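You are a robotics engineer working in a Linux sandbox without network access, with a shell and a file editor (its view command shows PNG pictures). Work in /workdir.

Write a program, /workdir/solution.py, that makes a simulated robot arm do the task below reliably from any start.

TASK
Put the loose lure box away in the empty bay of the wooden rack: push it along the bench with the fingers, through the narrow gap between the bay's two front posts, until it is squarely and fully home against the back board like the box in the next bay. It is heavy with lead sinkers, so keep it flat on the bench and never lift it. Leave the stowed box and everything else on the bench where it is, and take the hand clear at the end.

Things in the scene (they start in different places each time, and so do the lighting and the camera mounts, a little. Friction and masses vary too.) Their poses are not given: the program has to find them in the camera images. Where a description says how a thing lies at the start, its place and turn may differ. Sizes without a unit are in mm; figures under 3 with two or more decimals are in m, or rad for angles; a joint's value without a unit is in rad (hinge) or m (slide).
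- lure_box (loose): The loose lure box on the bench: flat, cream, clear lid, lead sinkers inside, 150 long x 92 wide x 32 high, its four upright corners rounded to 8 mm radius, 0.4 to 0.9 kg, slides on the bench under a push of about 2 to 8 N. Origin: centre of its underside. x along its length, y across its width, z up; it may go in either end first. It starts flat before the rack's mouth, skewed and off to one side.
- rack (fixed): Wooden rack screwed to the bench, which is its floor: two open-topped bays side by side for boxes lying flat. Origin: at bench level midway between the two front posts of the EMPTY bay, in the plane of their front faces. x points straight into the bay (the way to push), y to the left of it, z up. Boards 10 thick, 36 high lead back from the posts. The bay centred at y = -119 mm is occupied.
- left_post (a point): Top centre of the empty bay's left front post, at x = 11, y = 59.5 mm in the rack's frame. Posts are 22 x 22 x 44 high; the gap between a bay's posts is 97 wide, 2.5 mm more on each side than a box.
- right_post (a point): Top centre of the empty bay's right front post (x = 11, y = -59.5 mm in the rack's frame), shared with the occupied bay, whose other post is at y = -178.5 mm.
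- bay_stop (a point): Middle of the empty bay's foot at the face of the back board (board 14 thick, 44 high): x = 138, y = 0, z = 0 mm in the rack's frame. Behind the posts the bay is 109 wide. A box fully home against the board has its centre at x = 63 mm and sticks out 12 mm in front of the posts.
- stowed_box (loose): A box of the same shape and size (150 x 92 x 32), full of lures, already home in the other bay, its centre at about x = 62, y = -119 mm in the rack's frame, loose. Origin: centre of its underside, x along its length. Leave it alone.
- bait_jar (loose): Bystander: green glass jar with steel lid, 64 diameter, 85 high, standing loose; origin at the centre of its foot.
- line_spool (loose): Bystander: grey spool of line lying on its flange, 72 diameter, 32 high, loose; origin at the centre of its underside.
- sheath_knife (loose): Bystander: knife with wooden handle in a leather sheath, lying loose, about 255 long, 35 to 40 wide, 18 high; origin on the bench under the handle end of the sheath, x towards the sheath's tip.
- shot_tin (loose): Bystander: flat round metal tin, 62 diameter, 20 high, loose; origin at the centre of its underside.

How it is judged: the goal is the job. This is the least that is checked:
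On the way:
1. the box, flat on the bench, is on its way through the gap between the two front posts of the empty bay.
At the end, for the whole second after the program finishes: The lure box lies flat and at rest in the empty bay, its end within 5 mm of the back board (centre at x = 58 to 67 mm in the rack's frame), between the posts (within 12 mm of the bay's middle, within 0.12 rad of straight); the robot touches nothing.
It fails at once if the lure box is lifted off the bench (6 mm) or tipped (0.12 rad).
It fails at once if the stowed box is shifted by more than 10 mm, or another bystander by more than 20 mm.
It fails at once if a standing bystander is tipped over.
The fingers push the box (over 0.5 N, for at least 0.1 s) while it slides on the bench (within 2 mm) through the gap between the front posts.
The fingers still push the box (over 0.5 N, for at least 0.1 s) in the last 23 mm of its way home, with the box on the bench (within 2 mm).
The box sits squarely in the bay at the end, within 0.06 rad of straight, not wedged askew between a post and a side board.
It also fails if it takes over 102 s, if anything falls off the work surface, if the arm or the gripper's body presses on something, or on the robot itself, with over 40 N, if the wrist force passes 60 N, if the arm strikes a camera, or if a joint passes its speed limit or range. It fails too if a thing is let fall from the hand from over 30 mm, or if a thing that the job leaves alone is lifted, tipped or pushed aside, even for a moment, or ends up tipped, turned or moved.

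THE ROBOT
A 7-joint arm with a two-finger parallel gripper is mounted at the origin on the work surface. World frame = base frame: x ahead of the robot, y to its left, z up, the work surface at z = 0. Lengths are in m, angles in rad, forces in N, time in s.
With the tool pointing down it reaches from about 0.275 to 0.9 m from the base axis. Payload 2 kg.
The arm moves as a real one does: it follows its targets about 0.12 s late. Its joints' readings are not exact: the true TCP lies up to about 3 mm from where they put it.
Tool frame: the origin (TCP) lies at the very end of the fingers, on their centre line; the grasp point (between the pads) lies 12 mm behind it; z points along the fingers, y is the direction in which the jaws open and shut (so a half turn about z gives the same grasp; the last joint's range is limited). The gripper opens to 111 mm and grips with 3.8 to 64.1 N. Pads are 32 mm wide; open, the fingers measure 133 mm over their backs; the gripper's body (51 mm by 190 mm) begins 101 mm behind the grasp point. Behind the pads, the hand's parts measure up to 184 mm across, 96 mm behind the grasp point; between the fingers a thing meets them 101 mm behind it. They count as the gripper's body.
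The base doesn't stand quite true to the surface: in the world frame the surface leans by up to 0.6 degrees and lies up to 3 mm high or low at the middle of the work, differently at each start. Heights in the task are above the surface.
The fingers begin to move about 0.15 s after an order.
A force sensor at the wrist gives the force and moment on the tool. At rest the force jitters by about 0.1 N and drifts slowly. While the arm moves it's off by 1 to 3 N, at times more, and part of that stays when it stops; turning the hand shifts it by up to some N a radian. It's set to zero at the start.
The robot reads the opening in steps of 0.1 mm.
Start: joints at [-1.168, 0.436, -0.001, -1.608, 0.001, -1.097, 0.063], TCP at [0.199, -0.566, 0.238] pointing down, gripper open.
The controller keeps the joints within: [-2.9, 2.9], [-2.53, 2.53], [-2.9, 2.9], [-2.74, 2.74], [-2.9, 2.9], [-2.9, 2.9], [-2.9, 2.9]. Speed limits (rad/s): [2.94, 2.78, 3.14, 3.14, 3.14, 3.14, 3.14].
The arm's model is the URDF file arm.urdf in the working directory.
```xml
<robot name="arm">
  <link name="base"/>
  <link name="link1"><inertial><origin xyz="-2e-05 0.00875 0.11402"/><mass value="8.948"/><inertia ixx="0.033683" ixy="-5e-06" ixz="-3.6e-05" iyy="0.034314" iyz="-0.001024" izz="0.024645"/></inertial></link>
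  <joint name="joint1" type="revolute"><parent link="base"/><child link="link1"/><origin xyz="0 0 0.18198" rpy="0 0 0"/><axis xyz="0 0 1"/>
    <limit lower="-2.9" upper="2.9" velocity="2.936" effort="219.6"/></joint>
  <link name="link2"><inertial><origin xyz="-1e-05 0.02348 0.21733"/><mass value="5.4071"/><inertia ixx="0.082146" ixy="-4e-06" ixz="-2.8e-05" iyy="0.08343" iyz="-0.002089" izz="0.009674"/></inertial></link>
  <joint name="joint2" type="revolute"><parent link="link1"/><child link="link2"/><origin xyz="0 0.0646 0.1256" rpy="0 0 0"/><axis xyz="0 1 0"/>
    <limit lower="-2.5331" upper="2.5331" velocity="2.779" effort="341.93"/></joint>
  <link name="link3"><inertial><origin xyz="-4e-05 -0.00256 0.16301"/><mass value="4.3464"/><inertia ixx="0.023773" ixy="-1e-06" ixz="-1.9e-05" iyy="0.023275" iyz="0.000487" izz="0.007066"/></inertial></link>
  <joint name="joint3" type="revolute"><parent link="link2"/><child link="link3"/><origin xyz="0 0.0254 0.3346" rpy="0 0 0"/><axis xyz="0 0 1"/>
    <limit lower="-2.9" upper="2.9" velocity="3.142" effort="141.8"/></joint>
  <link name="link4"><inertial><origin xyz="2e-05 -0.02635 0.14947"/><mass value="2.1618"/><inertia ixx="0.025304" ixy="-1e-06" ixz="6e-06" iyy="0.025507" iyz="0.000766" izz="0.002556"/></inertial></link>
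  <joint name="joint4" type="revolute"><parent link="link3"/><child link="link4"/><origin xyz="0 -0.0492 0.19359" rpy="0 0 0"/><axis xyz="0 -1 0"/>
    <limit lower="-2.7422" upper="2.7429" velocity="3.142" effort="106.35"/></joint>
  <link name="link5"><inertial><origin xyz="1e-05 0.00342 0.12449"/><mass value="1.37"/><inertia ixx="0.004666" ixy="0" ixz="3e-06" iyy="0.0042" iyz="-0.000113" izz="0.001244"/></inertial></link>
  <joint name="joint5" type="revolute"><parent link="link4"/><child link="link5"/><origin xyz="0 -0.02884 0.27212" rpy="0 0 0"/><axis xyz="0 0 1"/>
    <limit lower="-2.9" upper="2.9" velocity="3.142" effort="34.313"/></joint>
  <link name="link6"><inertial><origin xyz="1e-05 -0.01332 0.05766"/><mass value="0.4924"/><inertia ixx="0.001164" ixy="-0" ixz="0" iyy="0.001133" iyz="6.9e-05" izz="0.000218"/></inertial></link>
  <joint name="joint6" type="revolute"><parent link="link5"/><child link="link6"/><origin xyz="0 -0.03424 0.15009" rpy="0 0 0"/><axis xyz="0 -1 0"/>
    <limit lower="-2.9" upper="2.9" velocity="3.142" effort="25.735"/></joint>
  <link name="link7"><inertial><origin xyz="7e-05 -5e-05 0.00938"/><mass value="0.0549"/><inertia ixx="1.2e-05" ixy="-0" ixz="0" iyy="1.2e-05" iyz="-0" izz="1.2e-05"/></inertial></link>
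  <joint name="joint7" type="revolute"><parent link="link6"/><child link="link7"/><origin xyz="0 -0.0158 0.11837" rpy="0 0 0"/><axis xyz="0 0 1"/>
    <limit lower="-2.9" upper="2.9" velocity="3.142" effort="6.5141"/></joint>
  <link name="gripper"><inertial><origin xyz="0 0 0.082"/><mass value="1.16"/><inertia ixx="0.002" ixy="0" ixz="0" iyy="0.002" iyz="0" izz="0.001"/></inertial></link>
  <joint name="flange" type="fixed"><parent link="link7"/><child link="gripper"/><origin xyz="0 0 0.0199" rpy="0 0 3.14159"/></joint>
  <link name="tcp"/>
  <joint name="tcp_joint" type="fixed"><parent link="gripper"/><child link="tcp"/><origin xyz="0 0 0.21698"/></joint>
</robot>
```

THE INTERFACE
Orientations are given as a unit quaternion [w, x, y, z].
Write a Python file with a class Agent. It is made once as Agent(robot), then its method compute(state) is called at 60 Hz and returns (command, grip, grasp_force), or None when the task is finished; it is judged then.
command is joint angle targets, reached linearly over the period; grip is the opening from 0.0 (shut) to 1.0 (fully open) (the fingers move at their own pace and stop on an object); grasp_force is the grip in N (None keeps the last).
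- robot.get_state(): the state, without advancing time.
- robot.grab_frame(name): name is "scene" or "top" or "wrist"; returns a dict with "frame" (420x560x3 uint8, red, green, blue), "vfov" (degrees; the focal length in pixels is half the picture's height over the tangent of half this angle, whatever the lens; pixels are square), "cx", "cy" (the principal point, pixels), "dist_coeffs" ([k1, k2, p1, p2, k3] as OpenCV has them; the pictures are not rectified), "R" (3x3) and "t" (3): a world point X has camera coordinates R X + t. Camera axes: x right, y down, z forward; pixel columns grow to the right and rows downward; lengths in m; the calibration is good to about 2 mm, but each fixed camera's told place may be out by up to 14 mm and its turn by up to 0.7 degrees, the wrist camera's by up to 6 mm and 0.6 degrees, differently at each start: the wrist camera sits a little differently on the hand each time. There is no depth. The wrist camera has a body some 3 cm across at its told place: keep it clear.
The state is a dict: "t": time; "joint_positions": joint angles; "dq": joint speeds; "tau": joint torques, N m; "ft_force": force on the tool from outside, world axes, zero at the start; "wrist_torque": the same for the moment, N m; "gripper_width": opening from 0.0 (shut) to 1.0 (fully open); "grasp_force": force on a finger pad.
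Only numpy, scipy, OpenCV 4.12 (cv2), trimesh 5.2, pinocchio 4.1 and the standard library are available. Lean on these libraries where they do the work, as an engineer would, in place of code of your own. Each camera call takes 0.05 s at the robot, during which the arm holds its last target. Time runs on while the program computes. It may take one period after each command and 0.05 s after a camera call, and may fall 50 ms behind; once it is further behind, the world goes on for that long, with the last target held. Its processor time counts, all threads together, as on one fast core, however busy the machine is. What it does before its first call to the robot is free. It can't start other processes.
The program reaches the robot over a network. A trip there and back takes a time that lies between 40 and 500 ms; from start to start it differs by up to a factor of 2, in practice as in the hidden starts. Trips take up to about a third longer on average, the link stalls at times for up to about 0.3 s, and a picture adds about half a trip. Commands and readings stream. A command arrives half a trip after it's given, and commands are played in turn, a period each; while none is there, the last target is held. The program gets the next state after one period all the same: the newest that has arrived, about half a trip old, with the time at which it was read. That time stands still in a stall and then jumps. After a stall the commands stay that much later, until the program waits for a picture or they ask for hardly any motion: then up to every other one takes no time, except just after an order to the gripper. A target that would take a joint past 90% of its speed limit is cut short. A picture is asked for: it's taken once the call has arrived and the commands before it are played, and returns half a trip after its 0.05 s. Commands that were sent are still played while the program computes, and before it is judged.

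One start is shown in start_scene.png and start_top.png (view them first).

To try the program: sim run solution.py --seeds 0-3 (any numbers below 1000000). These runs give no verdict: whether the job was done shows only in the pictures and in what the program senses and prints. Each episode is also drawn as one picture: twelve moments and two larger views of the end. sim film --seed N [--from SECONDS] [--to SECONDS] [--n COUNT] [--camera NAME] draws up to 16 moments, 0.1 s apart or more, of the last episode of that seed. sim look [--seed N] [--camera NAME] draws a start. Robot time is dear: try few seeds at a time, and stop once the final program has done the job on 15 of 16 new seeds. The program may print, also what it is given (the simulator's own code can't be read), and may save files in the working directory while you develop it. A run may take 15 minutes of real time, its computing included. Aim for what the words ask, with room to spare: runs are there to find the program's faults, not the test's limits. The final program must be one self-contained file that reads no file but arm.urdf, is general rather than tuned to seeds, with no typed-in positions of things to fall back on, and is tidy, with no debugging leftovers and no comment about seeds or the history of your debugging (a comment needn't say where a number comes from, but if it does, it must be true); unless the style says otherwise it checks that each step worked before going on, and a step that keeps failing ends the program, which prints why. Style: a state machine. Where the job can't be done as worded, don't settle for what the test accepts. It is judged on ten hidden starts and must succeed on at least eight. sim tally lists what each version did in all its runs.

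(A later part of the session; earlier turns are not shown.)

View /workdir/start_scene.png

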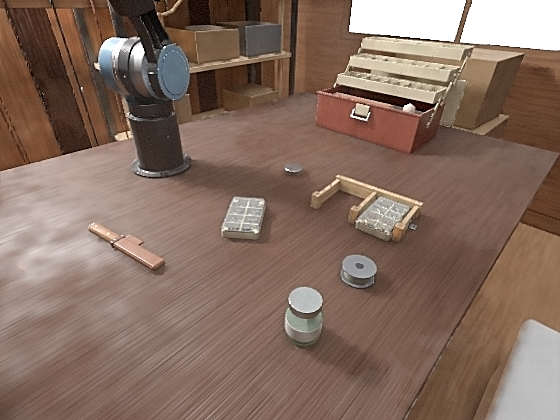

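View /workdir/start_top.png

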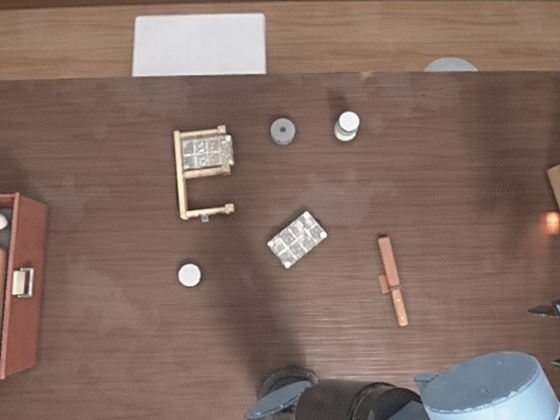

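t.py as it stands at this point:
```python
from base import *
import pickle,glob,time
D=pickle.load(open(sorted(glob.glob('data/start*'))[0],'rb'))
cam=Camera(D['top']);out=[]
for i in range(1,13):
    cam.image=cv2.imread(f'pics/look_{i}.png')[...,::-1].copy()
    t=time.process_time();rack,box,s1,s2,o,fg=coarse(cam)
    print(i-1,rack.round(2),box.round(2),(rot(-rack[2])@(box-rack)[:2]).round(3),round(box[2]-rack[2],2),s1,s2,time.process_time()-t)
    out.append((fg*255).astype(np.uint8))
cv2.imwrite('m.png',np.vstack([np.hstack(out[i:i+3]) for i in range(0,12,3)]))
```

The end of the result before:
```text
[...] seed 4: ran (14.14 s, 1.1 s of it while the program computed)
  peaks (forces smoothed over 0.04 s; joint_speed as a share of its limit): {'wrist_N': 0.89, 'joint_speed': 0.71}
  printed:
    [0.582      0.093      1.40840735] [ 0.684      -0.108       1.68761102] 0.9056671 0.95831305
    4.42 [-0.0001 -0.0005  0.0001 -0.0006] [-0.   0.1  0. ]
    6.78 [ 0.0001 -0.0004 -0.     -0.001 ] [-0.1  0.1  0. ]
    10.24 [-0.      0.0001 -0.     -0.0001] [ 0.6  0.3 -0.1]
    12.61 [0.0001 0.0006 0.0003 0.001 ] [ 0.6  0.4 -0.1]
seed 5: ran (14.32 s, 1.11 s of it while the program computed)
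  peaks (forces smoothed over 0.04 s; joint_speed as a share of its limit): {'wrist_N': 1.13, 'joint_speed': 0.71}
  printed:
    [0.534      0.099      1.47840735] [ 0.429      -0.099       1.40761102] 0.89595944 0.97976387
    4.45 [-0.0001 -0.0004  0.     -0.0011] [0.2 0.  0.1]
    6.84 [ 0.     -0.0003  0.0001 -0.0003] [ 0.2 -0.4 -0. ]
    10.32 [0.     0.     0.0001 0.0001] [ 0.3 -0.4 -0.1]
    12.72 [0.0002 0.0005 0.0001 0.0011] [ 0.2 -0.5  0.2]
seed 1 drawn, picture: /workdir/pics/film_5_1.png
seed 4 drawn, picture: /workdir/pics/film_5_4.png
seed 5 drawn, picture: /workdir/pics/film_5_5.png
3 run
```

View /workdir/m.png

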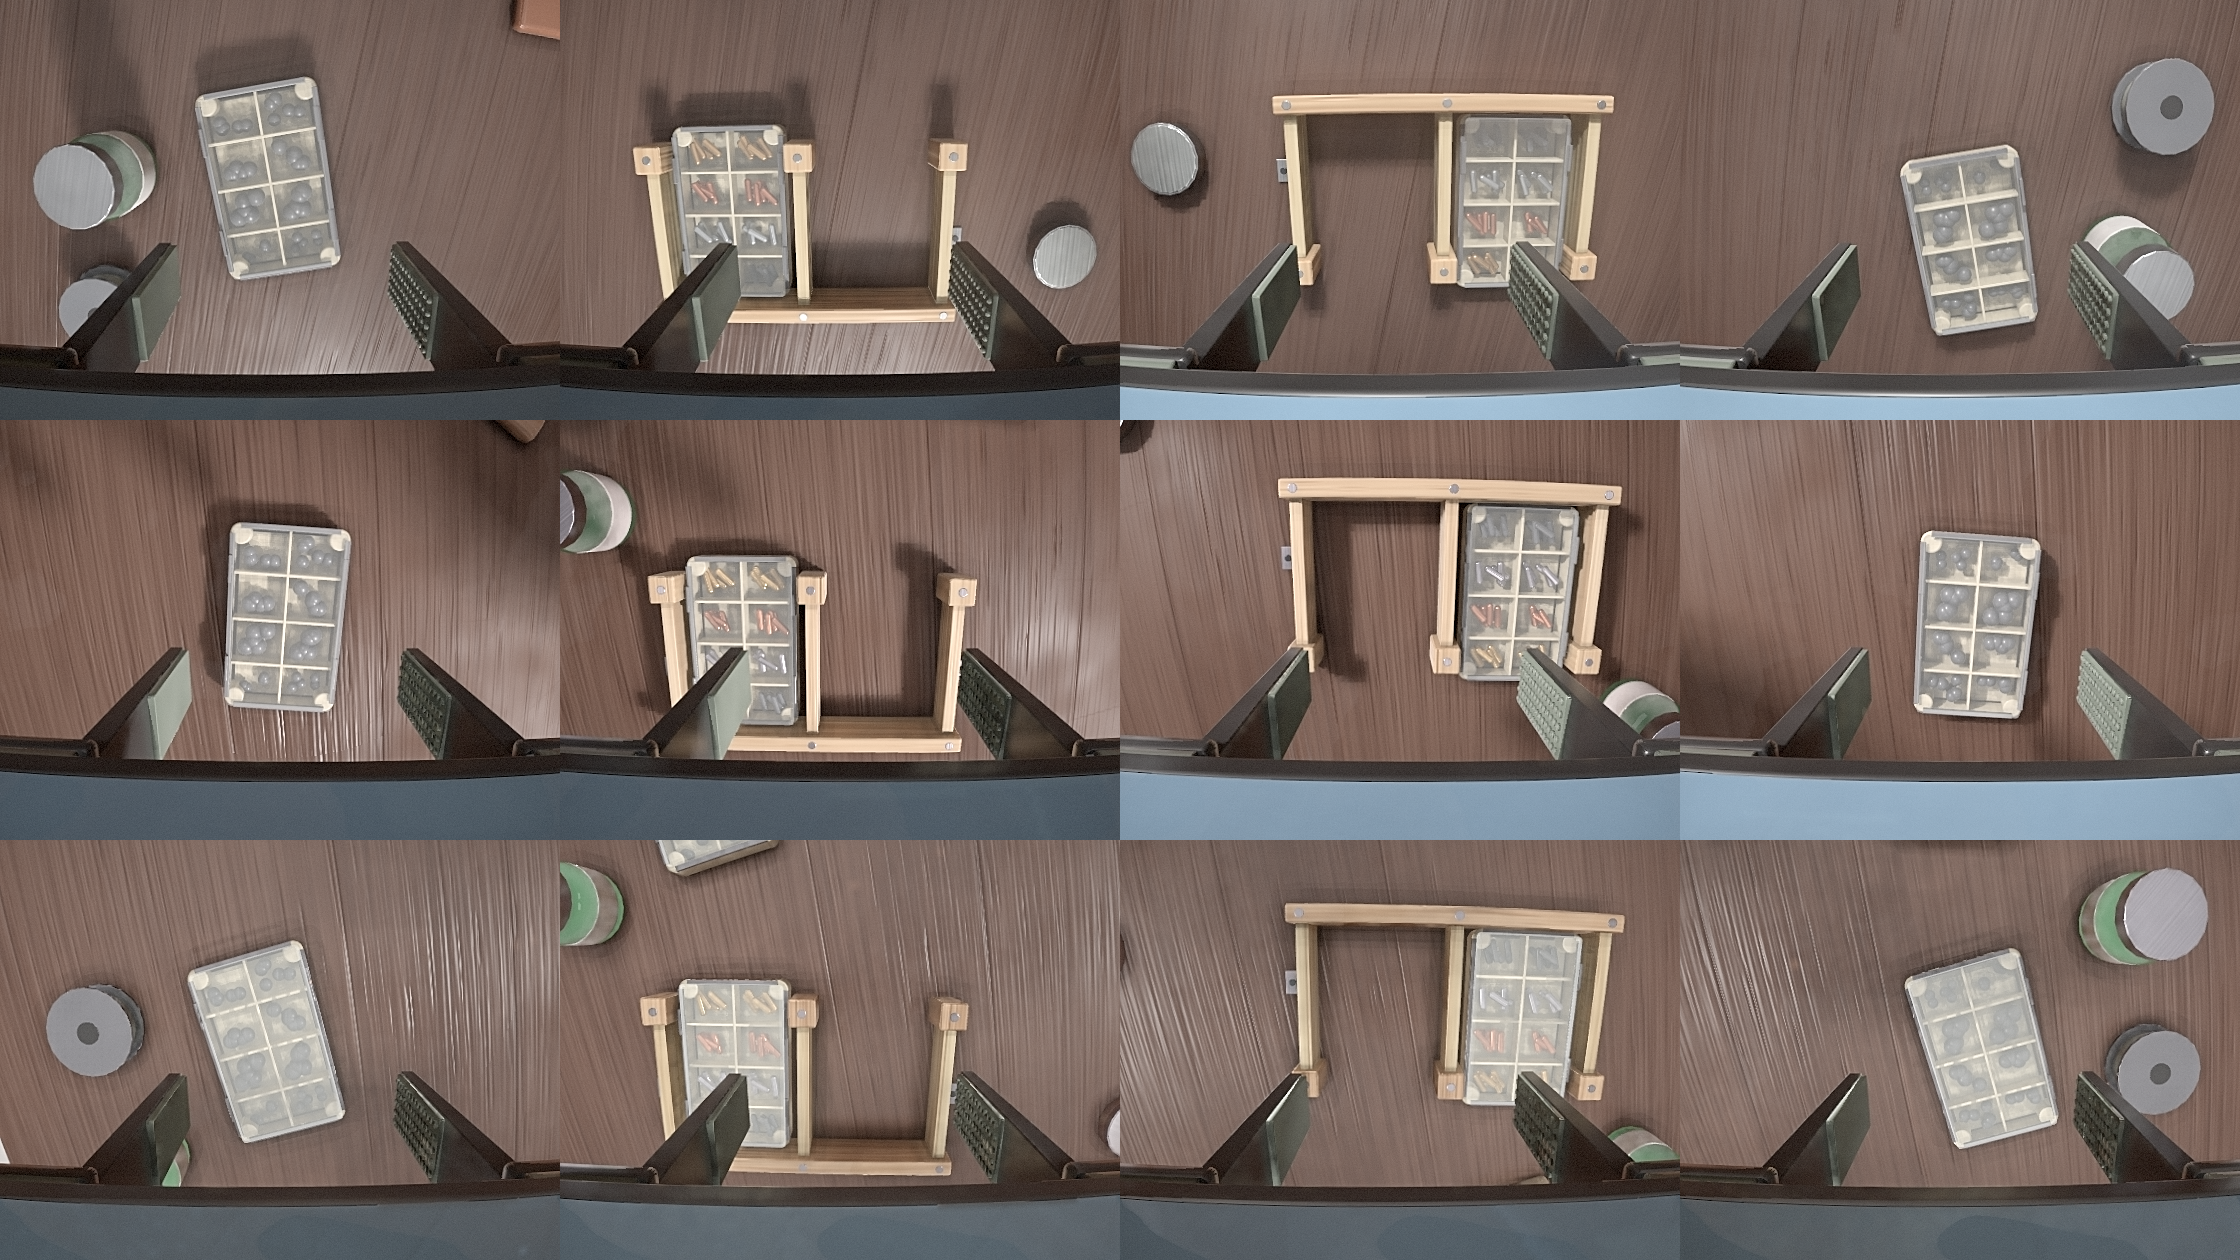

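```bash
cd /workdir; python3 -c "
import cv2,numpy as np
m=cv2.imread('m.png')
a=np.hstack([m[60:300,170:370],m[130:370,1870:2070],m[920:1160,170:370]])
b=np.hstack([m[540:780,630:1000],m[460:700,1260:1490]])
cv2.imwrite('m2.png',cv2.resize(np.vstack([a,b]),None,fx=3,fy=3,interpolation=cv2.INTER_CUBIC))"
```

View /workdir/m2.png

View /workdir/pics/film_5_1.png

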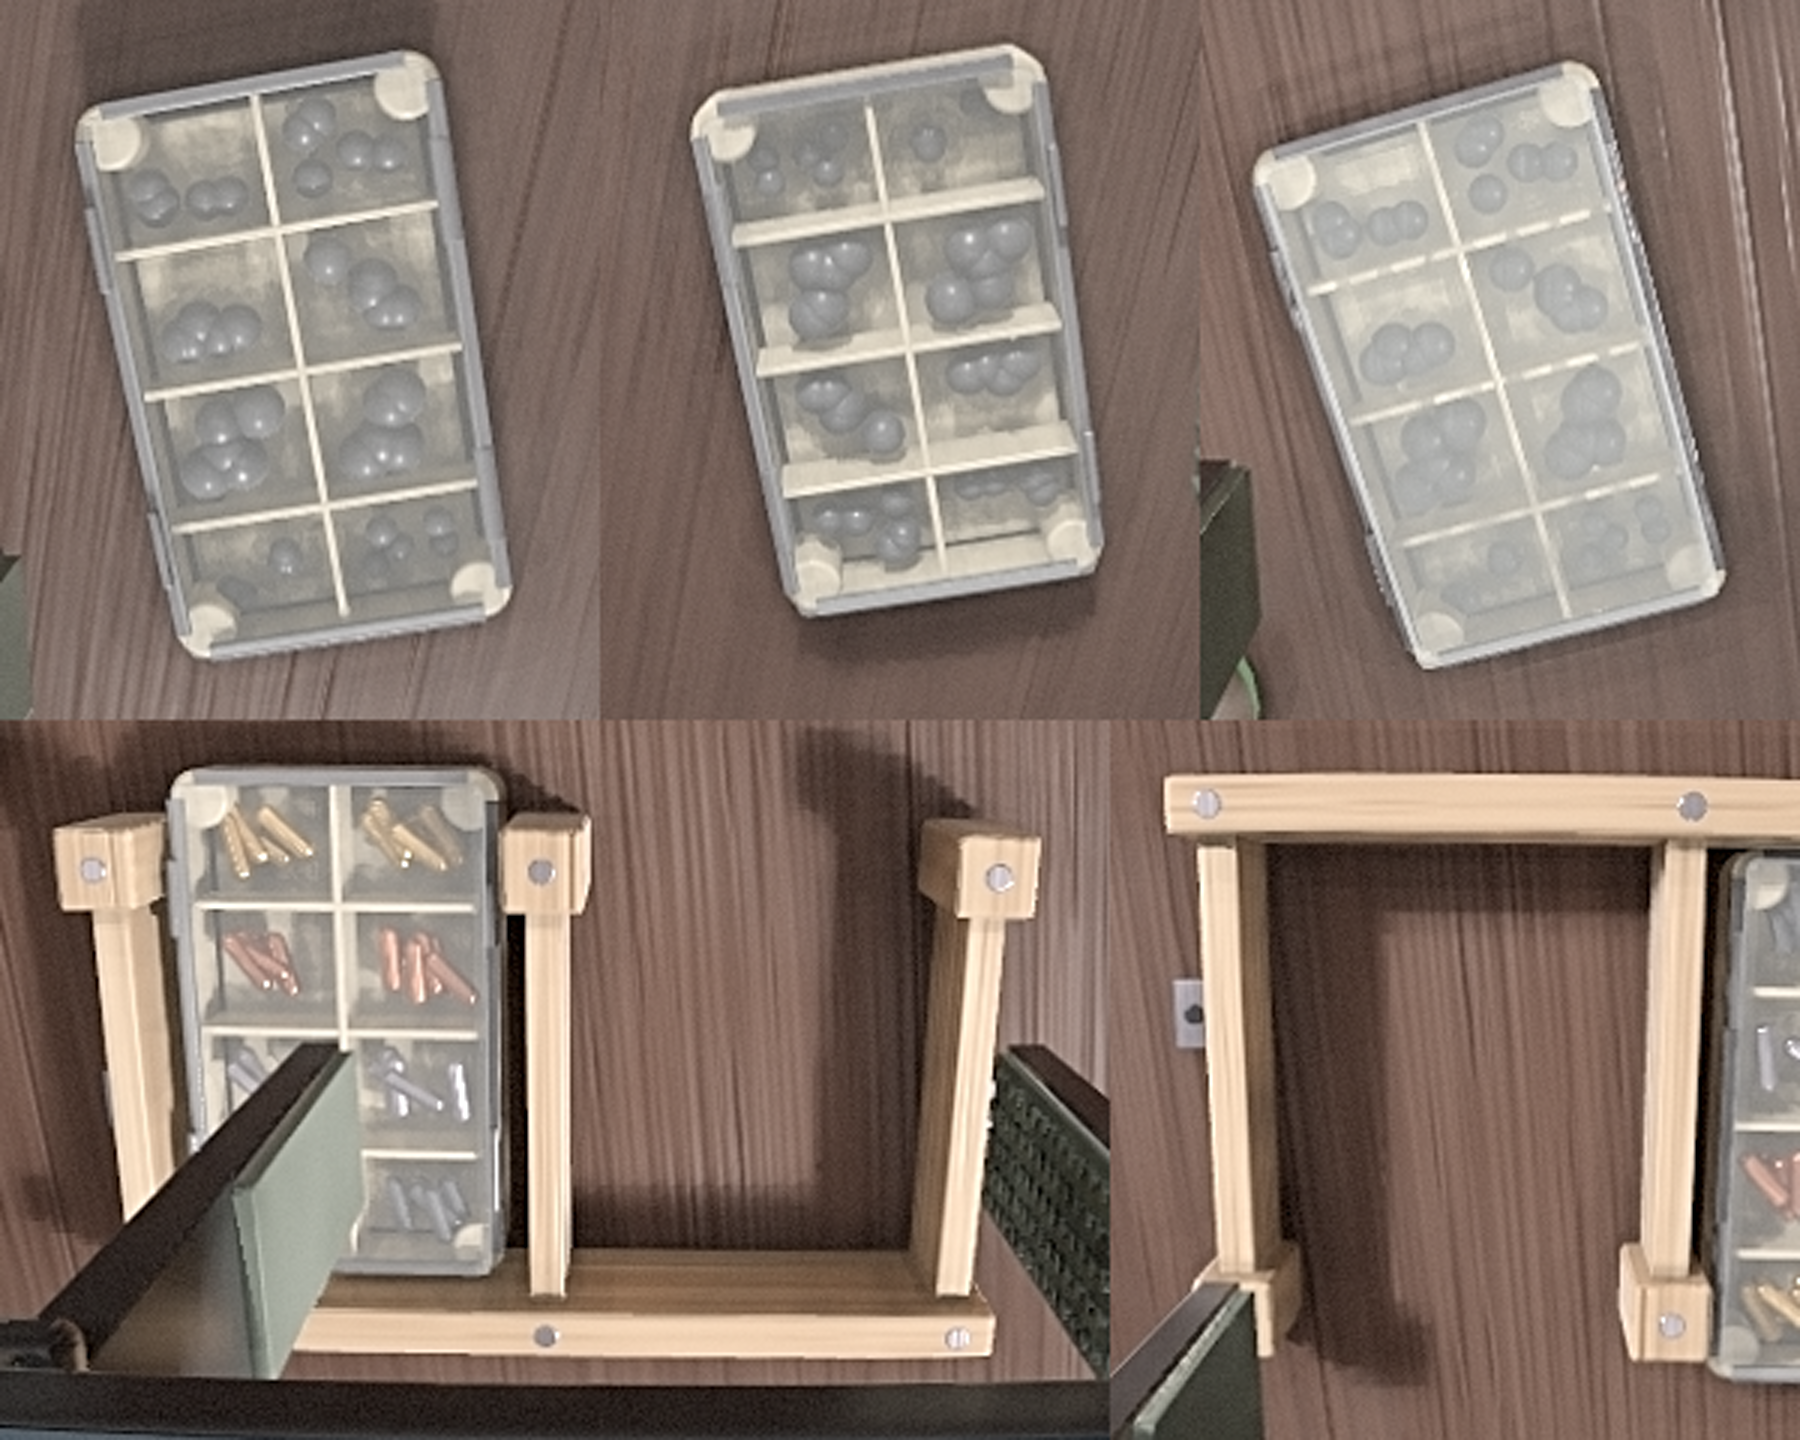

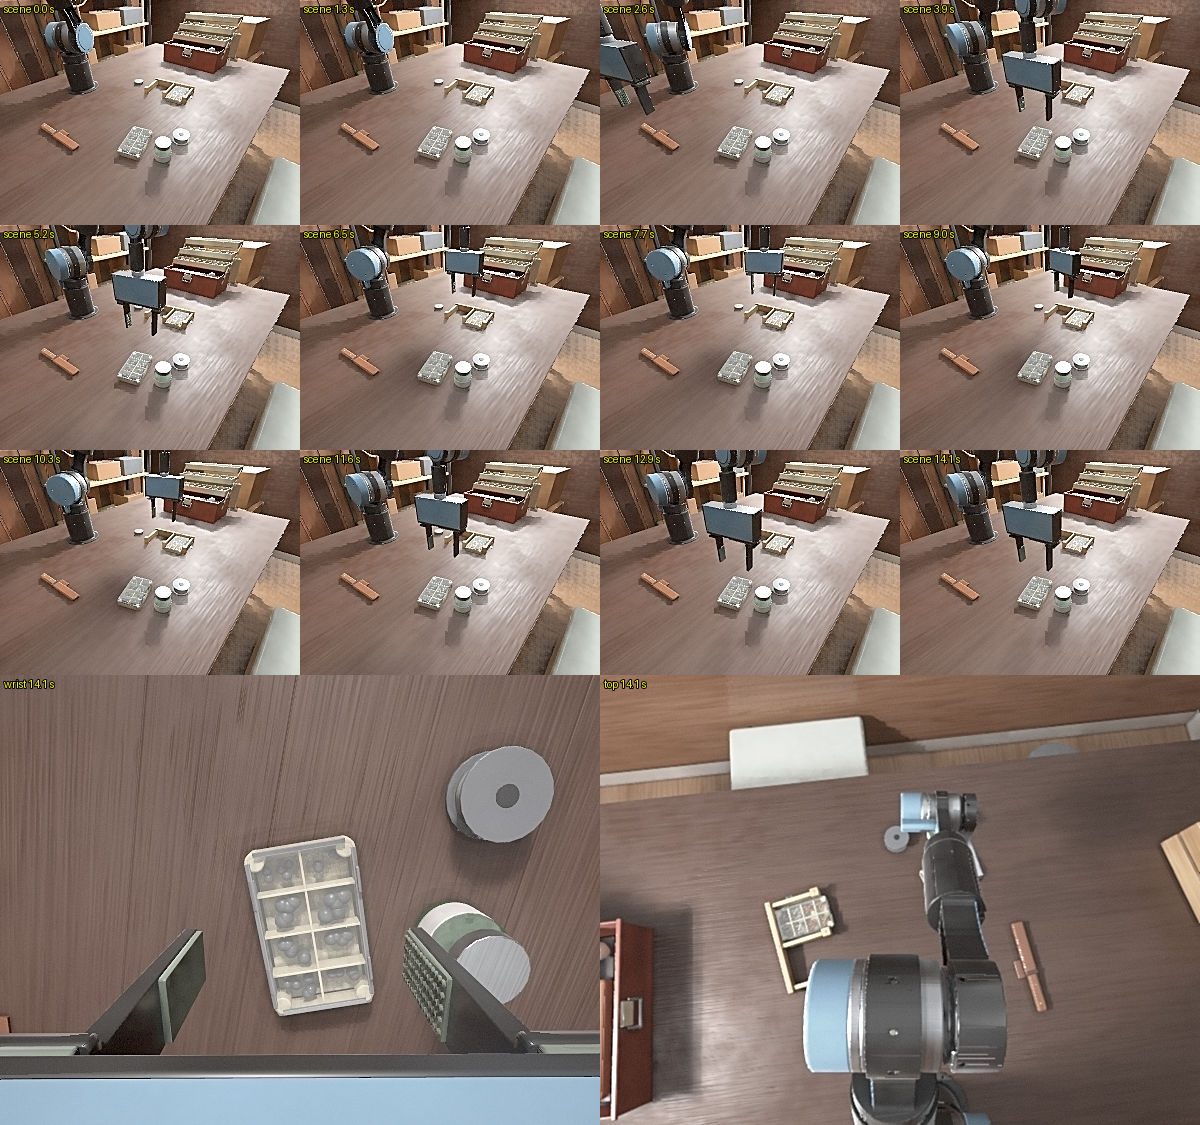

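```bash
cd /workdir; cat > solution.py <<'E'
"""Push the loose lure box into the empty bay of the rack.

The top camera finds the box, the rack and the bystanders roughly. Wrist pictures taken half a
turn apart then give the box, the rack, the bench and the wrist camera's mount in one fit. The
fingers line the box up by pushing on its long sides (the jaws stay wider than the box and never
clamp it), then push on its end, steering by the wrist camera, until it meets the back board.

Poses on the bench are (x, y, yaw). Hand poses are (x, y, z, yaw), with the fingers pointing down.
"""
from collections import Counter, namedtuple
from enum import Enum, auto
from itertools import product

import cv2
import numpy as np
import pinocchio as pin
from scipy.optimize import least_squares

RATE = 60

# Things, in their own frames. Rectangles are (x min, x max, y min, y max).
HALF_LENGTH, HALF_WIDTH, BOX_HEIGHT, CORNER = 0.075, 0.046, 0.032, 0.008
BOX_RECT = (-HALF_LENGTH, HALF_LENGTH, -HALF_WIDTH, HALF_WIDTH)
POST_YS = (0.0595, -0.0595, -0.1785)
POSTS = [(0.0, 0.022, y - 0.011, y + 0.011) for y in POST_YS]
BOARDS = [(0.022, 0.138, y - 0.005, y + 0.005) for y in POST_YS]
BACK_BOARD = (0.138, 0.152, -0.1895, 0.0705)
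STOWED_RECT = (-0.013, 0.137, -0.165, -0.073)
POST_HEIGHT, BOARD_HEIGHT = 0.044, 0.036

# The hand.
FULL_OPENING, FINGER_THICKNESS, PAD_HALF_WIDTH = 0.111, 0.011, 0.016
BODY_HALF_SIZE, BODY_SETBACK = (0.0255, 0.095), 0.108
STRADDLE_OPENING, SLACK_OPENING, PUSH_OPENING = 0.106, 0.0945, 0.052
GRIP_FORCE = 40.0
REACH = (0.30, 0.85)
WRIST_RANGE = 2.7
PUSH_HEIGHT, TRAVEL_HEIGHT, RACK_VIEW_HEIGHT = 0.012, 0.12, 0.16
STAND_OFF = 0.008

# Places of the box's centre along the rack's x axis.
RUN_UP_X, GATE_X, ENTERED_X, HOME_X = -0.135, -0.083, -0.062, 0.063

# Peak speeds (m/s, rad/s) and the changes of wrist force (N) that stop a move.
Pace = namedtuple("Pace", "speed turn force")
TRAVEL = Pace(0.40, 1.7, 25.0)
LOWER = Pace(0.08, 0.5, 10.0)
SLIDE = Pace(0.06, 0.6, 28.0)
INSERT = Pace(0.03, 0.3, 20.0)
CAREFUL = Pace(0.010, 0.2, 18.0)
WITHDRAW = Pace(0.12, 0.5, np.inf)
CREEP_SPEED, SEATING_FORCE = 0.001, 5.0

MAX_TRIES = 3
TIME_LIMIT = 94.0


class StepFailed(Exception):
    """A step did not have the result it was meant to have."""


# ---------------------------------------------------------------- plane geometry

def wrap(angle, period=2 * np.pi):
    return (angle + period / 2) % period - period / 2


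def rot(yaw):
    return np.array([[np.cos(yaw), -np.sin(yaw)], [np.sin(yaw), np.cos(yaw)]])


def compose(frame, pose):
    """A pose given in `frame`, expressed in the frame's parent."""
    return np.r_[frame[:2] + rot(frame[2]) @ pose[:2], frame[2] + pose[2]]


def to_local(frame, xy):
    return (xy - frame[:2]) @ rot(frame[2])


def distance_to(rects, xy):
    """Signed distance from points to the nearest of the rectangles."""
    nearest = np.inf
    for x0, x1, y0, y1 in rects:
        dx = np.maximum(x0 - xy[..., 0], xy[..., 0] - x1)
        dy = np.maximum(y0 - xy[..., 1], xy[..., 1] - y1)
        outside = np.hypot(np.maximum(dx, 0), np.maximum(dy, 0))
        nearest = np.minimum(nearest, outside + np.minimum(np.maximum(dx, dy), 0))
    return nearest


def top_edges(rect, height, inset):
    """Samples along a block's top edges: rows of (x, y, z, outward normal x, outward normal y)."""
    x0, x1, y0, y1 = rect
    xs, ys = (np.linspace(a + inset, b - inset, int((b - a) / 0.004))
              for a, b in ((x0, x1), (y0, y1)))
    return np.array([(x, y, height, 0, n) for y, n in ((y0, -1), (y1, 1)) for x in xs]
                    + [(x, y, height, n, 0) for x, n in ((x0, -1), (x1, 1)) for y in ys])


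def rack_edges():
    """The rack's top edges, without those where two of its parts join."""
    edges = np.vstack([top_edges(r, POST_HEIGHT, 0.003) for r in POSTS + [BACK_BOARD]]
                      + [top_edges(r, BOARD_HEIGHT, 0.003) for r in BOARDS])
    beyond = edges[:, :2] + 0.003 * edges[:, 3:]
    return edges[distance_to(POSTS + BOARDS + [BACK_BOARD], beyond) > 0.002]


# `parts` are the groups of rectangles that look bright from above.
Shape = namedtuple("Shape", "name parts edges")
BOX = Shape("box", [[BOX_RECT]], top_edges(BOX_RECT, BOX_HEIGHT, CORNER + 0.002))
RACK = Shape("rack", [POSTS + BOARDS + [BACK_BOARD], [STOWED_RECT]], rack_edges())


# ---------------------------------------------------------------- vision

class View:
    """A picture with its told calibration. `hand` is (pose, opening) for a wrist picture."""

    def __init__(self, shot, hand=None):
        self.image = np.ascontiguousarray(shot["frame"])
        self.green = cv2.GaussianBlur(self.image[..., 1].astype(np.float32), (0, 0), 0.7)
        focal = self.image.shape[0] / 2 / np.tan(np.radians(shot["vfov"]) / 2)
        self.K = np.array([[focal, 0, shot["cx"]], [0, focal, shot["cy"]], [0, 0, 1]])
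        self.distortion = np.asarray(shot["dist_coeffs"], float)
        self.R, self.t = np.asarray(shot["R"], float), np.asarray(shot["t"], float)
        self.eye = -self.R.T @ self.t
        self.hand = hand

    def project(self, points, mount=np.zeros(6)):
        """Pixels of world points. `mount` (turn, shift) corrects the told camera pose."""
        local = points @ self.R.T + self.t
        return cv2.projectPoints(local, mount[:3], mount[3:], self.K, self.distortion)[0][:, 0]

    def sees(self, points, pixels):
        """Which points are in the picture and not behind the hand."""
        local = points @ self.R.T + self.t
        seen = np.hypot(local[:, 0], local[:, 1]) < 1.2 * local[:, 2]
        seen &= np.all((pixels > 6) & (pixels < np.array(self.image.shape[1::-1]) - 7), axis=1)
        if self.hand is None:
            return seen
        pose, opening = self.hand
        inner, outer = opening / 2, opening / 2 + FINGER_THICKNESS
        fingers = [(-PAD_HALF_WIDTH, PAD_HALF_WIDTH, *ys) for ys in ((inner, outer), (-outer, -inner))]
        body = [(-BODY_HALF_SIZE[0], BODY_HALF_SIZE[0], -BODY_HALF_SIZE[1], BODY_HALF_SIZE[1])]
        for rise in np.linspace(0, BODY_SETBACK, 13):
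            share = (self.eye[2] - pose[2] - rise) / (self.eye[2] - points[:, 2:])
            crossing = to_local(pose[[0, 1, 3]], self.eye[:2] + share * (points[:, :2] - self.eye[:2]))
            hidden = distance_to(fingers if rise < BODY_SETBACK else body, crossing) < 0.005
            seen &= ~hidden | (share[:, 0] > 1.05)
        return seen


class PlanView:
    """A picture resampled on a level plane, with a map of what is brighter than the bench."""

    CELL = 0.003

    def __init__(self, view, centre, half_size, height):
        axes = [c + np.arange(-h, h, self.CELL) for c, h in zip(centre, half_size)]
        grid = np.stack(np.meshgrid(*axes, [height], indexing="ij"), -1)[:, :, 0]
        self.xy = grid[..., :2]
        pixels = view.project(grid.reshape(-1, 3))
        seen = view.sees(grid.reshape(-1, 3), pixels).reshape(grid.shape[:2])
        image = cv2.remap(cv2.GaussianBlur(view.image, (0, 0), 1.5) if view.hand else view.image,
                          pixels.reshape(self.xy.shape).astype(np.float32), None, cv2.INTER_LINEAR)
        image[~seen] = np.median(image[seen], axis=0)
        self.contrast = np.log((image + 5.0) / (cv2.medianBlur(image, 71) + 5.0))
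        self.bright = np.clip((self.contrast[..., 1] - 0.08) / 0.25, 0, 1).astype(np.float32)

    def find(self, shape, yaws, allowed=True):
        """The pose at which the shape best matches: bright inside, bench all round."""
        rects = sum(shape.parts, [])
        n = int((np.abs(rects).max() * 1.3 + 0.02) / self.CELL)
        cells = np.stack(np.meshgrid(*[self.CELL * np.arange(-n, n + 1)] * 2, indexing="ij"), -1)
        best_score, best_pose = 0.0, None
        for yaw in yaws:
            local = cells @ rot(yaw)
            gaps = [distance_to(part, local) for part in shape.parts]
            gap = np.min(gaps, axis=0)
            ring = (gap > 0.004) & (gap < 0.02)
            kernel = np.mean([(g < 0) / np.sum(g < 0) for g in gaps], axis=0) - ring / ring.sum()
            score = allowed * cv2.filter2D(self.bright, -1, kernel.astype(np.float32),
                                           borderType=cv2.BORDER_CONSTANT)
            cell = np.unravel_index(score.argmax(), score.shape)
            if score[cell] > best_score:
                best_score, best_pose = score[cell], np.r_[self.xy[cell], yaw]
        if best_score < 0.3:
            raise StepFailed(f"no {shape.name} in the picture (best match {best_score:.2f})")
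        return best_pose

    def outlines(self, ignored):
        """Points on the outlines of all things on the bench, outside the `ignored` cells."""
        spread = np.ptp(self.contrast, axis=-1)
        mask = ((self.contrast.max(axis=-1) > 0.2) | (spread > 0.22)) & ~ignored
        mask = cv2.morphologyEx(mask.astype(np.uint8), cv2.MORPH_OPEN, np.ones((3, 3), np.uint8))
        contours, _ = cv2.findContours(mask, cv2.RETR_EXTERNAL, cv2.CHAIN_APPROX_NONE)
        cells = np.vstack([c[::2, 0] for c in contours if cv2.contourArea(c) > 40])
        return self.xy[cells[:, 1], cells[:, 0]]


# Edge samples of a shape, and where and in which direction they were found in a view.
Sighting = namedtuple("Sighting", "view edges pixels normals")


class Gauge:
    """Measures poses in wrist pictures by fitting a shape's top edges."""

    # Expected size of the corrections: mount turn, mount shift, bench height, bench slopes.
    SPREAD = np.array([0.006] * 3 + [0.003] * 3 + [0.003, 0.006, 0.006])

    def __init__(self, middle, correction=np.zeros(9)):
        self.middle = middle
        self.mount, self.level, self.slope = correction[:6], correction[6], correction[7:]

    def bench_height(self, xy):
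        return self.level + (xy - self.middle) @ self.slope

    def place(self, pose, points):
        xy = pose[:2] + points[:, :2] @ rot(pose[2]).T - points[:, 2:3] * self.slope
        return np.c_[xy, self.bench_height(xy) + points[:, 2]]

    def sight(self, view, edges, pose, window):
        """Look for each edge sample within `window` pixels of where the pose puts it.

        Only edges whose side face is turned away are used: they lie on the silhouette.
        """
        points = self.place(pose, edges)
        averted = np.sum((to_local(pose, view.eye[:2]) - edges[:, :2]) * edges[:, 3:], axis=1) < 0
        edges = edges[averted & view.sees(points, view.project(points, self.mount))]
        if len(edges) < 20:
            raise StepFailed("too little of the outline is in view")
        ahead = edges[:, :3] + 0.001 * np.c_[-edges[:, 4], edges[:, 3], np.zeros(len(edges))]
        pixels = view.project(self.place(pose, edges), self.mount)
        along = view.project(self.place(pose, ahead), self.mount) - pixels
        along /= np.linalg.norm(along, axis=1, keepdims=True)
        normals = np.c_[-along[:, 1], along[:, 0]]
        step = 0.25
        offsets = np.arange(-window - 0.5, window + 0.51, step)
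        lines = pixels[:, None] + offsets[:, None] * normals[:, None]
        profile = np.mean([cv2.remap(view.green, (lines + s * along[:, None]).astype(np.float32),
                                     None, cv2.INTER_CUBIC) for s in (-2, -1, 0, 1, 2)], axis=0)
        drop = profile[:, :-4] - profile[:, 4:]
        peak = drop.argmax(axis=1)
        found = (drop.max(axis=1) > 5) & (peak > 0) & (peak < drop.shape[1] - 1)
        if found.sum() < 15:
            raise StepFailed("the outline is not where it was expected")
        pixels = pixels + offsets[peak + 2, None] * normals
        return Sighting(view, edges[found], pixels[found], normals[found])

    def misfit(self, sighting, pose):
        pixels = sighting.view.project(self.place(pose, sighting.edges), self.mount)
        return np.sum((pixels - sighting.pixels) * sighting.normals, axis=1)

    def refine(self, view, edges, guess):
        """The pose near `guess` that fits the picture, and the sighting it rests on."""
        pose = guess
        for window, scale in ((9, 2.0), (5, 1.0), (3, 0.7)):
            sighting = self.sight(view, edges, pose, window)
            pose = least_squares(lambda p: np.r_[self.misfit(sighting, p), (p - guess) * (50, 50, 5)],
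                                 pose, loss="cauchy", f_scale=scale, x_scale=(1, 1, 15)).x
        close = np.abs(self.misfit(sighting, pose)) < 1.5
        ends = sighting.edges[:, 3] != 0
        if close.mean() < 0.6 or np.sum(close & ends) < 4 or np.sum(close & ~ends) < 15:
            raise StepFailed("the outline does not fit the picture")
        return pose, sighting

    def search(self, view, shape, guess):
        """Like `refine`, for a guess that may be some centimetres out."""
        plan = PlanView(view, guess[:2], (0.26, 0.26), BOX_HEIGHT + self.bench_height(guess[:2]))
        near = np.linalg.norm(plan.xy - guess[:2], axis=-1) < 0.06
        rough = plan.find(shape, guess[2] + np.arange(-0.2, 0.21, 0.025), near)
        return self.refine(view, shape.edges, rough)


def calibrate(box_views, rack_views, box, rack):
    """Fit the camera's mount, the bench and both poses to all views: (gauge, box, rack)."""
    middle = (box[:2] + rack[:2]) / 2
    box_fits = [Gauge(middle).search(view, BOX, box) for view in box_views]
    rack_fits = [Gauge(middle).search(view, RACK, rack) for view in rack_views]

    def misfits(x):
        gauge = Gauge(middle, x[6:])
        return [gauge.misfit(sighting, pose)
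                for fits, pose in ((box_fits, x[:3]), (rack_fits, x[3:6])) for _, sighting in fits]

    x = np.r_[box_fits[-1][0], rack_fits[-1][0], np.zeros(9)]
    for loss in ("linear", "soft_l1"):
        x = least_squares(lambda x: np.concatenate(misfits(x) + [x[6:] / Gauge.SPREAD]), x,
                          loss=loss, f_scale=1.0, x_scale="jac", ftol=1e-5).x
    worst = max(np.median(np.abs(m)) for m in misfits(x))
    if worst > 1.2:
        raise StepFailed(f"the wrist pictures disagree by {worst:.1f} pixels")
    return Gauge(middle, x[6:]), x[:3], x[3:6]


# ---------------------------------------------------------------- planning, in the rack's frame

def sidestep(pose, distance):
    return compose(pose, np.array([0, distance, 0]))


def sweep(route):
    """Poses about a centimetre of the box's motion apart along a route."""
    return np.vstack([np.linspace(a, b, 2 + int(np.linalg.norm((b - a) * (1, 1, 0.09)) / 0.012))
                      for a, b in zip(route, route[1:])])


def clearances(poses, rects, obstacles):
    dx, dy = (obstacles[None] - poses[:, None, :2]).transpose(2, 0, 1)
    c, s = np.cos(poses[:, 2:]), np.sin(poses[:, 2:])
    return distance_to(rects, np.stack([c * dx + s * dy, c * dy - s * dx], -1)).min(axis=1)


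def plan_line_up(box, obstacles, base):
    """A route of sidesteps and turns on the spot that ends straight on the bay's centre line.

    Of the routes sidestep, turn, sidestep, turn it takes the one that best keeps the box and
    the fingers away from other things, now and in the push that follows, and is short.
    """
    finger_reach = STRADDLE_OPENING / 2 + FINGER_THICKNESS
    straddled = [BOX_RECT, (-PAD_HALF_WIDTH, PAD_HALF_WIDTH, -finger_reach, finger_reach)]
    tail = HALF_LENGTH + STAND_OFF + 2 * PAD_HALF_WIDTH
    pushed = [(-tail, HALF_LENGTH, -HALF_WIDTH, HALF_WIDTH)]
    obstacles = obstacles[np.linalg.norm(obstacles - box[:2] / 2, axis=1)
                          < np.linalg.norm(box[:2]) / 2 + 0.2]
    best_cost, best_route, best_gap = np.inf, None, None
    for first, heading in product((0, -0.025, 0.025, -0.06, 0.06), np.linspace(-0.9, 0.9, 13)):
        stepped = sidestep(box, first)
        turned = np.r_[stepped[:2], heading]
        crossed = sidestep(turned, -turned[1] / np.cos(heading))
        end = np.array([crossed[0], 0, 0])
        route = [box, stepped, turned, crossed, end]
        poses = sweep(route)
        run = sweep([end, np.array([max(end[0], RUN_UP_X), 0, 0])])
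        hand_places = np.vstack([poses[:, :2], run[:, :2] - (tail - PAD_HALF_WIDTH, 0)])
        radii = np.linalg.norm(hand_places - base, axis=1)
        gaps = np.r_[clearances(poses, straddled, obstacles), clearances(run, pushed, obstacles)]
        effort = np.sum(np.abs(np.diff(route, axis=0)) * (1, 1, 0.1))
        cost = (effort + 100 * np.sum(np.maximum(0.035 - gaps, 0) ** 2)
                + 20 * max(0.015 - gaps.min(), 0) + 10 * max(end[0] - RUN_UP_X, 0)
                + 30 * max(REACH[0] - radii.min(), radii.max() - REACH[1], 0))
        if cost < best_cost:
            best_cost, best_route, best_gap = cost, route, gaps.min()
    return best_route, best_gap


def can_steer(box):
    """Whether pushing on its end can bring the box into the gap between the posts."""
    run = max(GATE_X - box[0], 0)
    nose = box[1] + (HALF_LENGTH - CORNER) * np.sin(box[2])
    if run < 0.02:
        return abs(nose) < 0.003 and abs(box[2]) < 0.035
    return abs(box[1]) < 0.002 + 0.12 * run and abs(box[2]) < min(0.02 + 2.5 * run, 0.16)


# ---------------------------------------------------------------- the arm

class Arm:
    """Kinematics with the tool pointing down and the third joint held still."""

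    MOVING = [0, 1, 3, 4, 5, 6]

    def __init__(self):
        self.model = pin.buildModelFromUrdf("arm.urdf")
        self.data = self.model.createData()
        self.tcp = self.model.getFrameId("tcp")

    def placement(self, joints):
        pin.framesForwardKinematics(self.model, self.data, joints)
        return self.data.oMf[self.tcp]

    def pose(self, joints):
        tcp = self.placement(joints)
        return np.r_[tcp.translation, np.arctan2(tcp.rotation[1, 0], tcp.rotation[0, 0])]

    def solve(self, pose, joints):
        c, s = np.cos(pose[3]), np.sin(pose[3])
        rotation = np.array([[c, s, 0], [s, -c, 0], [0, 0, -1]])
        joints = joints.copy()
        for _ in range(10):
            tcp = self.placement(joints)
            error = np.r_[pose[:3] - tcp.translation, pin.log3(rotation @ tcp.rotation.T)]
            if np.abs(error).max() < 1e-6:
                if np.all(np.abs(joints) < self.model.upperPositionLimit - 0.02):
                    return joints
                break
            jacobian = pin.computeFrameJacobian(self.model, self.data, joints, self.tcp,
                                                pin.LOCAL_WORLD_ALIGNED)
            joints[self.MOVING] += np.linalg.solve(jacobian[:, self.MOVING], error)
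        raise StepFailed(f"the hand cannot reach {np.round(pose, 3)}")


def twist(pose):
    """How far the last joint is turned when the hand is at a bench pose, up to sign."""
    return wrap(pose[2] - np.arctan2(pose[1], pose[0]))


# ---------------------------------------------------------------- the state machine

class State(Enum):
    SURVEY = auto()
    CALIBRATE = auto()
    LOCATE = auto()
    CHOOSE = auto()
    LINE_UP = auto()
    ENGAGE = auto()
    STEER = auto()
    ENTER = auto()
    SEAT = auto()
    VERIFY = auto()
    GIVE_UP = auto()
    DONE = auto()


class Agent:
    """Each state has a generator that yields once per period and returns the next state."""

    def __init__(self, robot):
        self.robot = robot
        self.arm = Arm()
        self.reading = None
        self.joints = self.hand = None       # the targets last sent
        self.opening = FULL_OPENING
        self.gauge = self.rack = None
        self.box = None                      # in the rack's frame, as are the obstacles
        self.obstacles = self.top_box = None
        self.failures = Counter()
        # Each state's handler, and the state to go on from if it fails.
        self.states = {
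            State.SURVEY: (self.survey, State.SURVEY),
            State.CALIBRATE: (self.calibrate, State.CALIBRATE),
            State.LOCATE: (self.locate, State.LOCATE),
            State.CHOOSE: (self.choose, State.LOCATE),
            State.LINE_UP: (self.line_up, State.LOCATE),
            State.ENGAGE: (self.engage, State.LOCATE),
            State.STEER: (self.steer, State.LOCATE),
            State.ENTER: (self.enter, State.LOCATE),
            State.SEAT: (self.seat, State.LOCATE),
            State.VERIFY: (self.verify, State.LOCATE),
            State.GIVE_UP: (self.give_up, State.DONE),
        }
        self.machine = self.run()

    def compute(self, state):
        self.reading = state
        if self.joints is None:
            self.joints = np.array(state["joint_positions"], float)
            self.hand = self.arm.pose(self.joints)
        if next(self.machine, State.DONE) is State.DONE:
            return None
        return self.joints, self.opening / FULL_OPENING, GRIP_FORCE

    def run(self):
        state = State.SURVEY
        while state is not State.DONE:
            handler, fallback = self.states[state]
            try:
                state = yield from handler()
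            except StepFailed as failure:
                self.report(f"{state.name} failed: {failure}")
                self.failures[state] += 1
                if self.failures[state] >= MAX_TRIES:
                    self.report(f"giving up: {state.name} keeps failing")
                    fallback = State.GIVE_UP
                state = fallback
            if self.reading["t"] > TIME_LIMIT and state not in (State.VERIFY, State.GIVE_UP, State.DONE):
                self.report(f"giving up: no time left for {state.name}")
                state = State.GIVE_UP

    def report(self, text):
        print(f"{self.reading['t']:5.1f} s  {text}")

    def report_box(self, text):
        x, y, yaw = self.box
        self.report(f"{text}: box at x {1e3 * x:.1f} mm, y {1e3 * y:.1f} mm, {yaw:.3f} rad")

    # ------------------------------------------------------------ states
#STATES
E
cat > t.py <<'E'
from solution import *
import pickle,glob,time
np.set_printoptions(precision=4,suppress=True,linewidth=150)
rows=[]
for f in sorted(glob.glob('data/v_*')):
    D=pickle.load(open(f,'rb'));rack,box=D['rack'],D['box'];rc=compose(rack,np.array([.04,-.03,0]))
    H=[np.r_[c[:2],z,y] for c,y,z in [(box,rack[2]-np.pi,.13),(rc,rack[2]-np.pi,.15),(rc,rack[2],.15),(box,rack[2],.13)]]
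    V=[View(w,(h,.111)) for w,h in zip(D['w'],H)]
    t=time.process_time()
    g,b,r=calibrate([V[0],V[3]],[V[1],V[2]],box,rack)
    print(time.process_time()-t,box,b,rack,r,g.mount,g.level,g.slope)
    row=[]
    for v,s,p in zip(V,(BOX,RACK,RACK,BOX),(b,r,r,b)):
        p2,si=g.refine(v,s.edges,p);m=g.misfit(si,p)
        print(p2-p,len(m),m.mean(),np.median(abs(m)))
        im=cv2.resize(v.image[...,::-1],None,fx=2,fy=2)
        for q,e in zip(si.pixels,m): cv2.circle(im,tuple(((q*2+.5)*16).astype(int)),24,(0,255,0) if abs(e)<.7 else ((0,0,255) if e>0 else (255,0,0)),-1,cv2.LINE_AA,4)
        row.append(im[60:700,280:1060] if v is V[2] else im[100:740,120:900] if s is RACK else im[100:740,320:780])
    rows.append(np.hstack(row))
cv2.imwrite('m.png',np.vstack(rows))
E
python3 t.py
```

View /workdir/m.png

```text
Traceback (most recent call last):
  File "/workdir/t.py", line 10, in <module>
    g,b,r=calibrate([V[0],V[3]],[V[1],V[2]],box,rack)
          ~~~~~~~~~^^^^^^^^^^^^^^^^^^^^^^^^^^^^^^^^^^
  File "/workdir/solution.py", line 279, in calibrate
    box_fits = [Gauge(middle).search(view, BOX, box) for view in box_views]
                ~~~~~~~~~~~~~~~~~~~~^^^^^^^^^^^^^^^^
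  File "/workdir/solution.py", line 273, in search
    return self.refine(view, shape.edges, rough)
           ~~~~~~~~~~~^^^^^^^^^^^^^^^^^^^^^^^^^^
  File "/workdir/solution.py", line 259, in refine
    sighting = self.sight(view, edges, pose, window)
  File "/workdir/solution.py", line 232, in sight
    raise StepFailed("too little of the outline is in view")
solution.StepFailed: too little of the outline is in view
```

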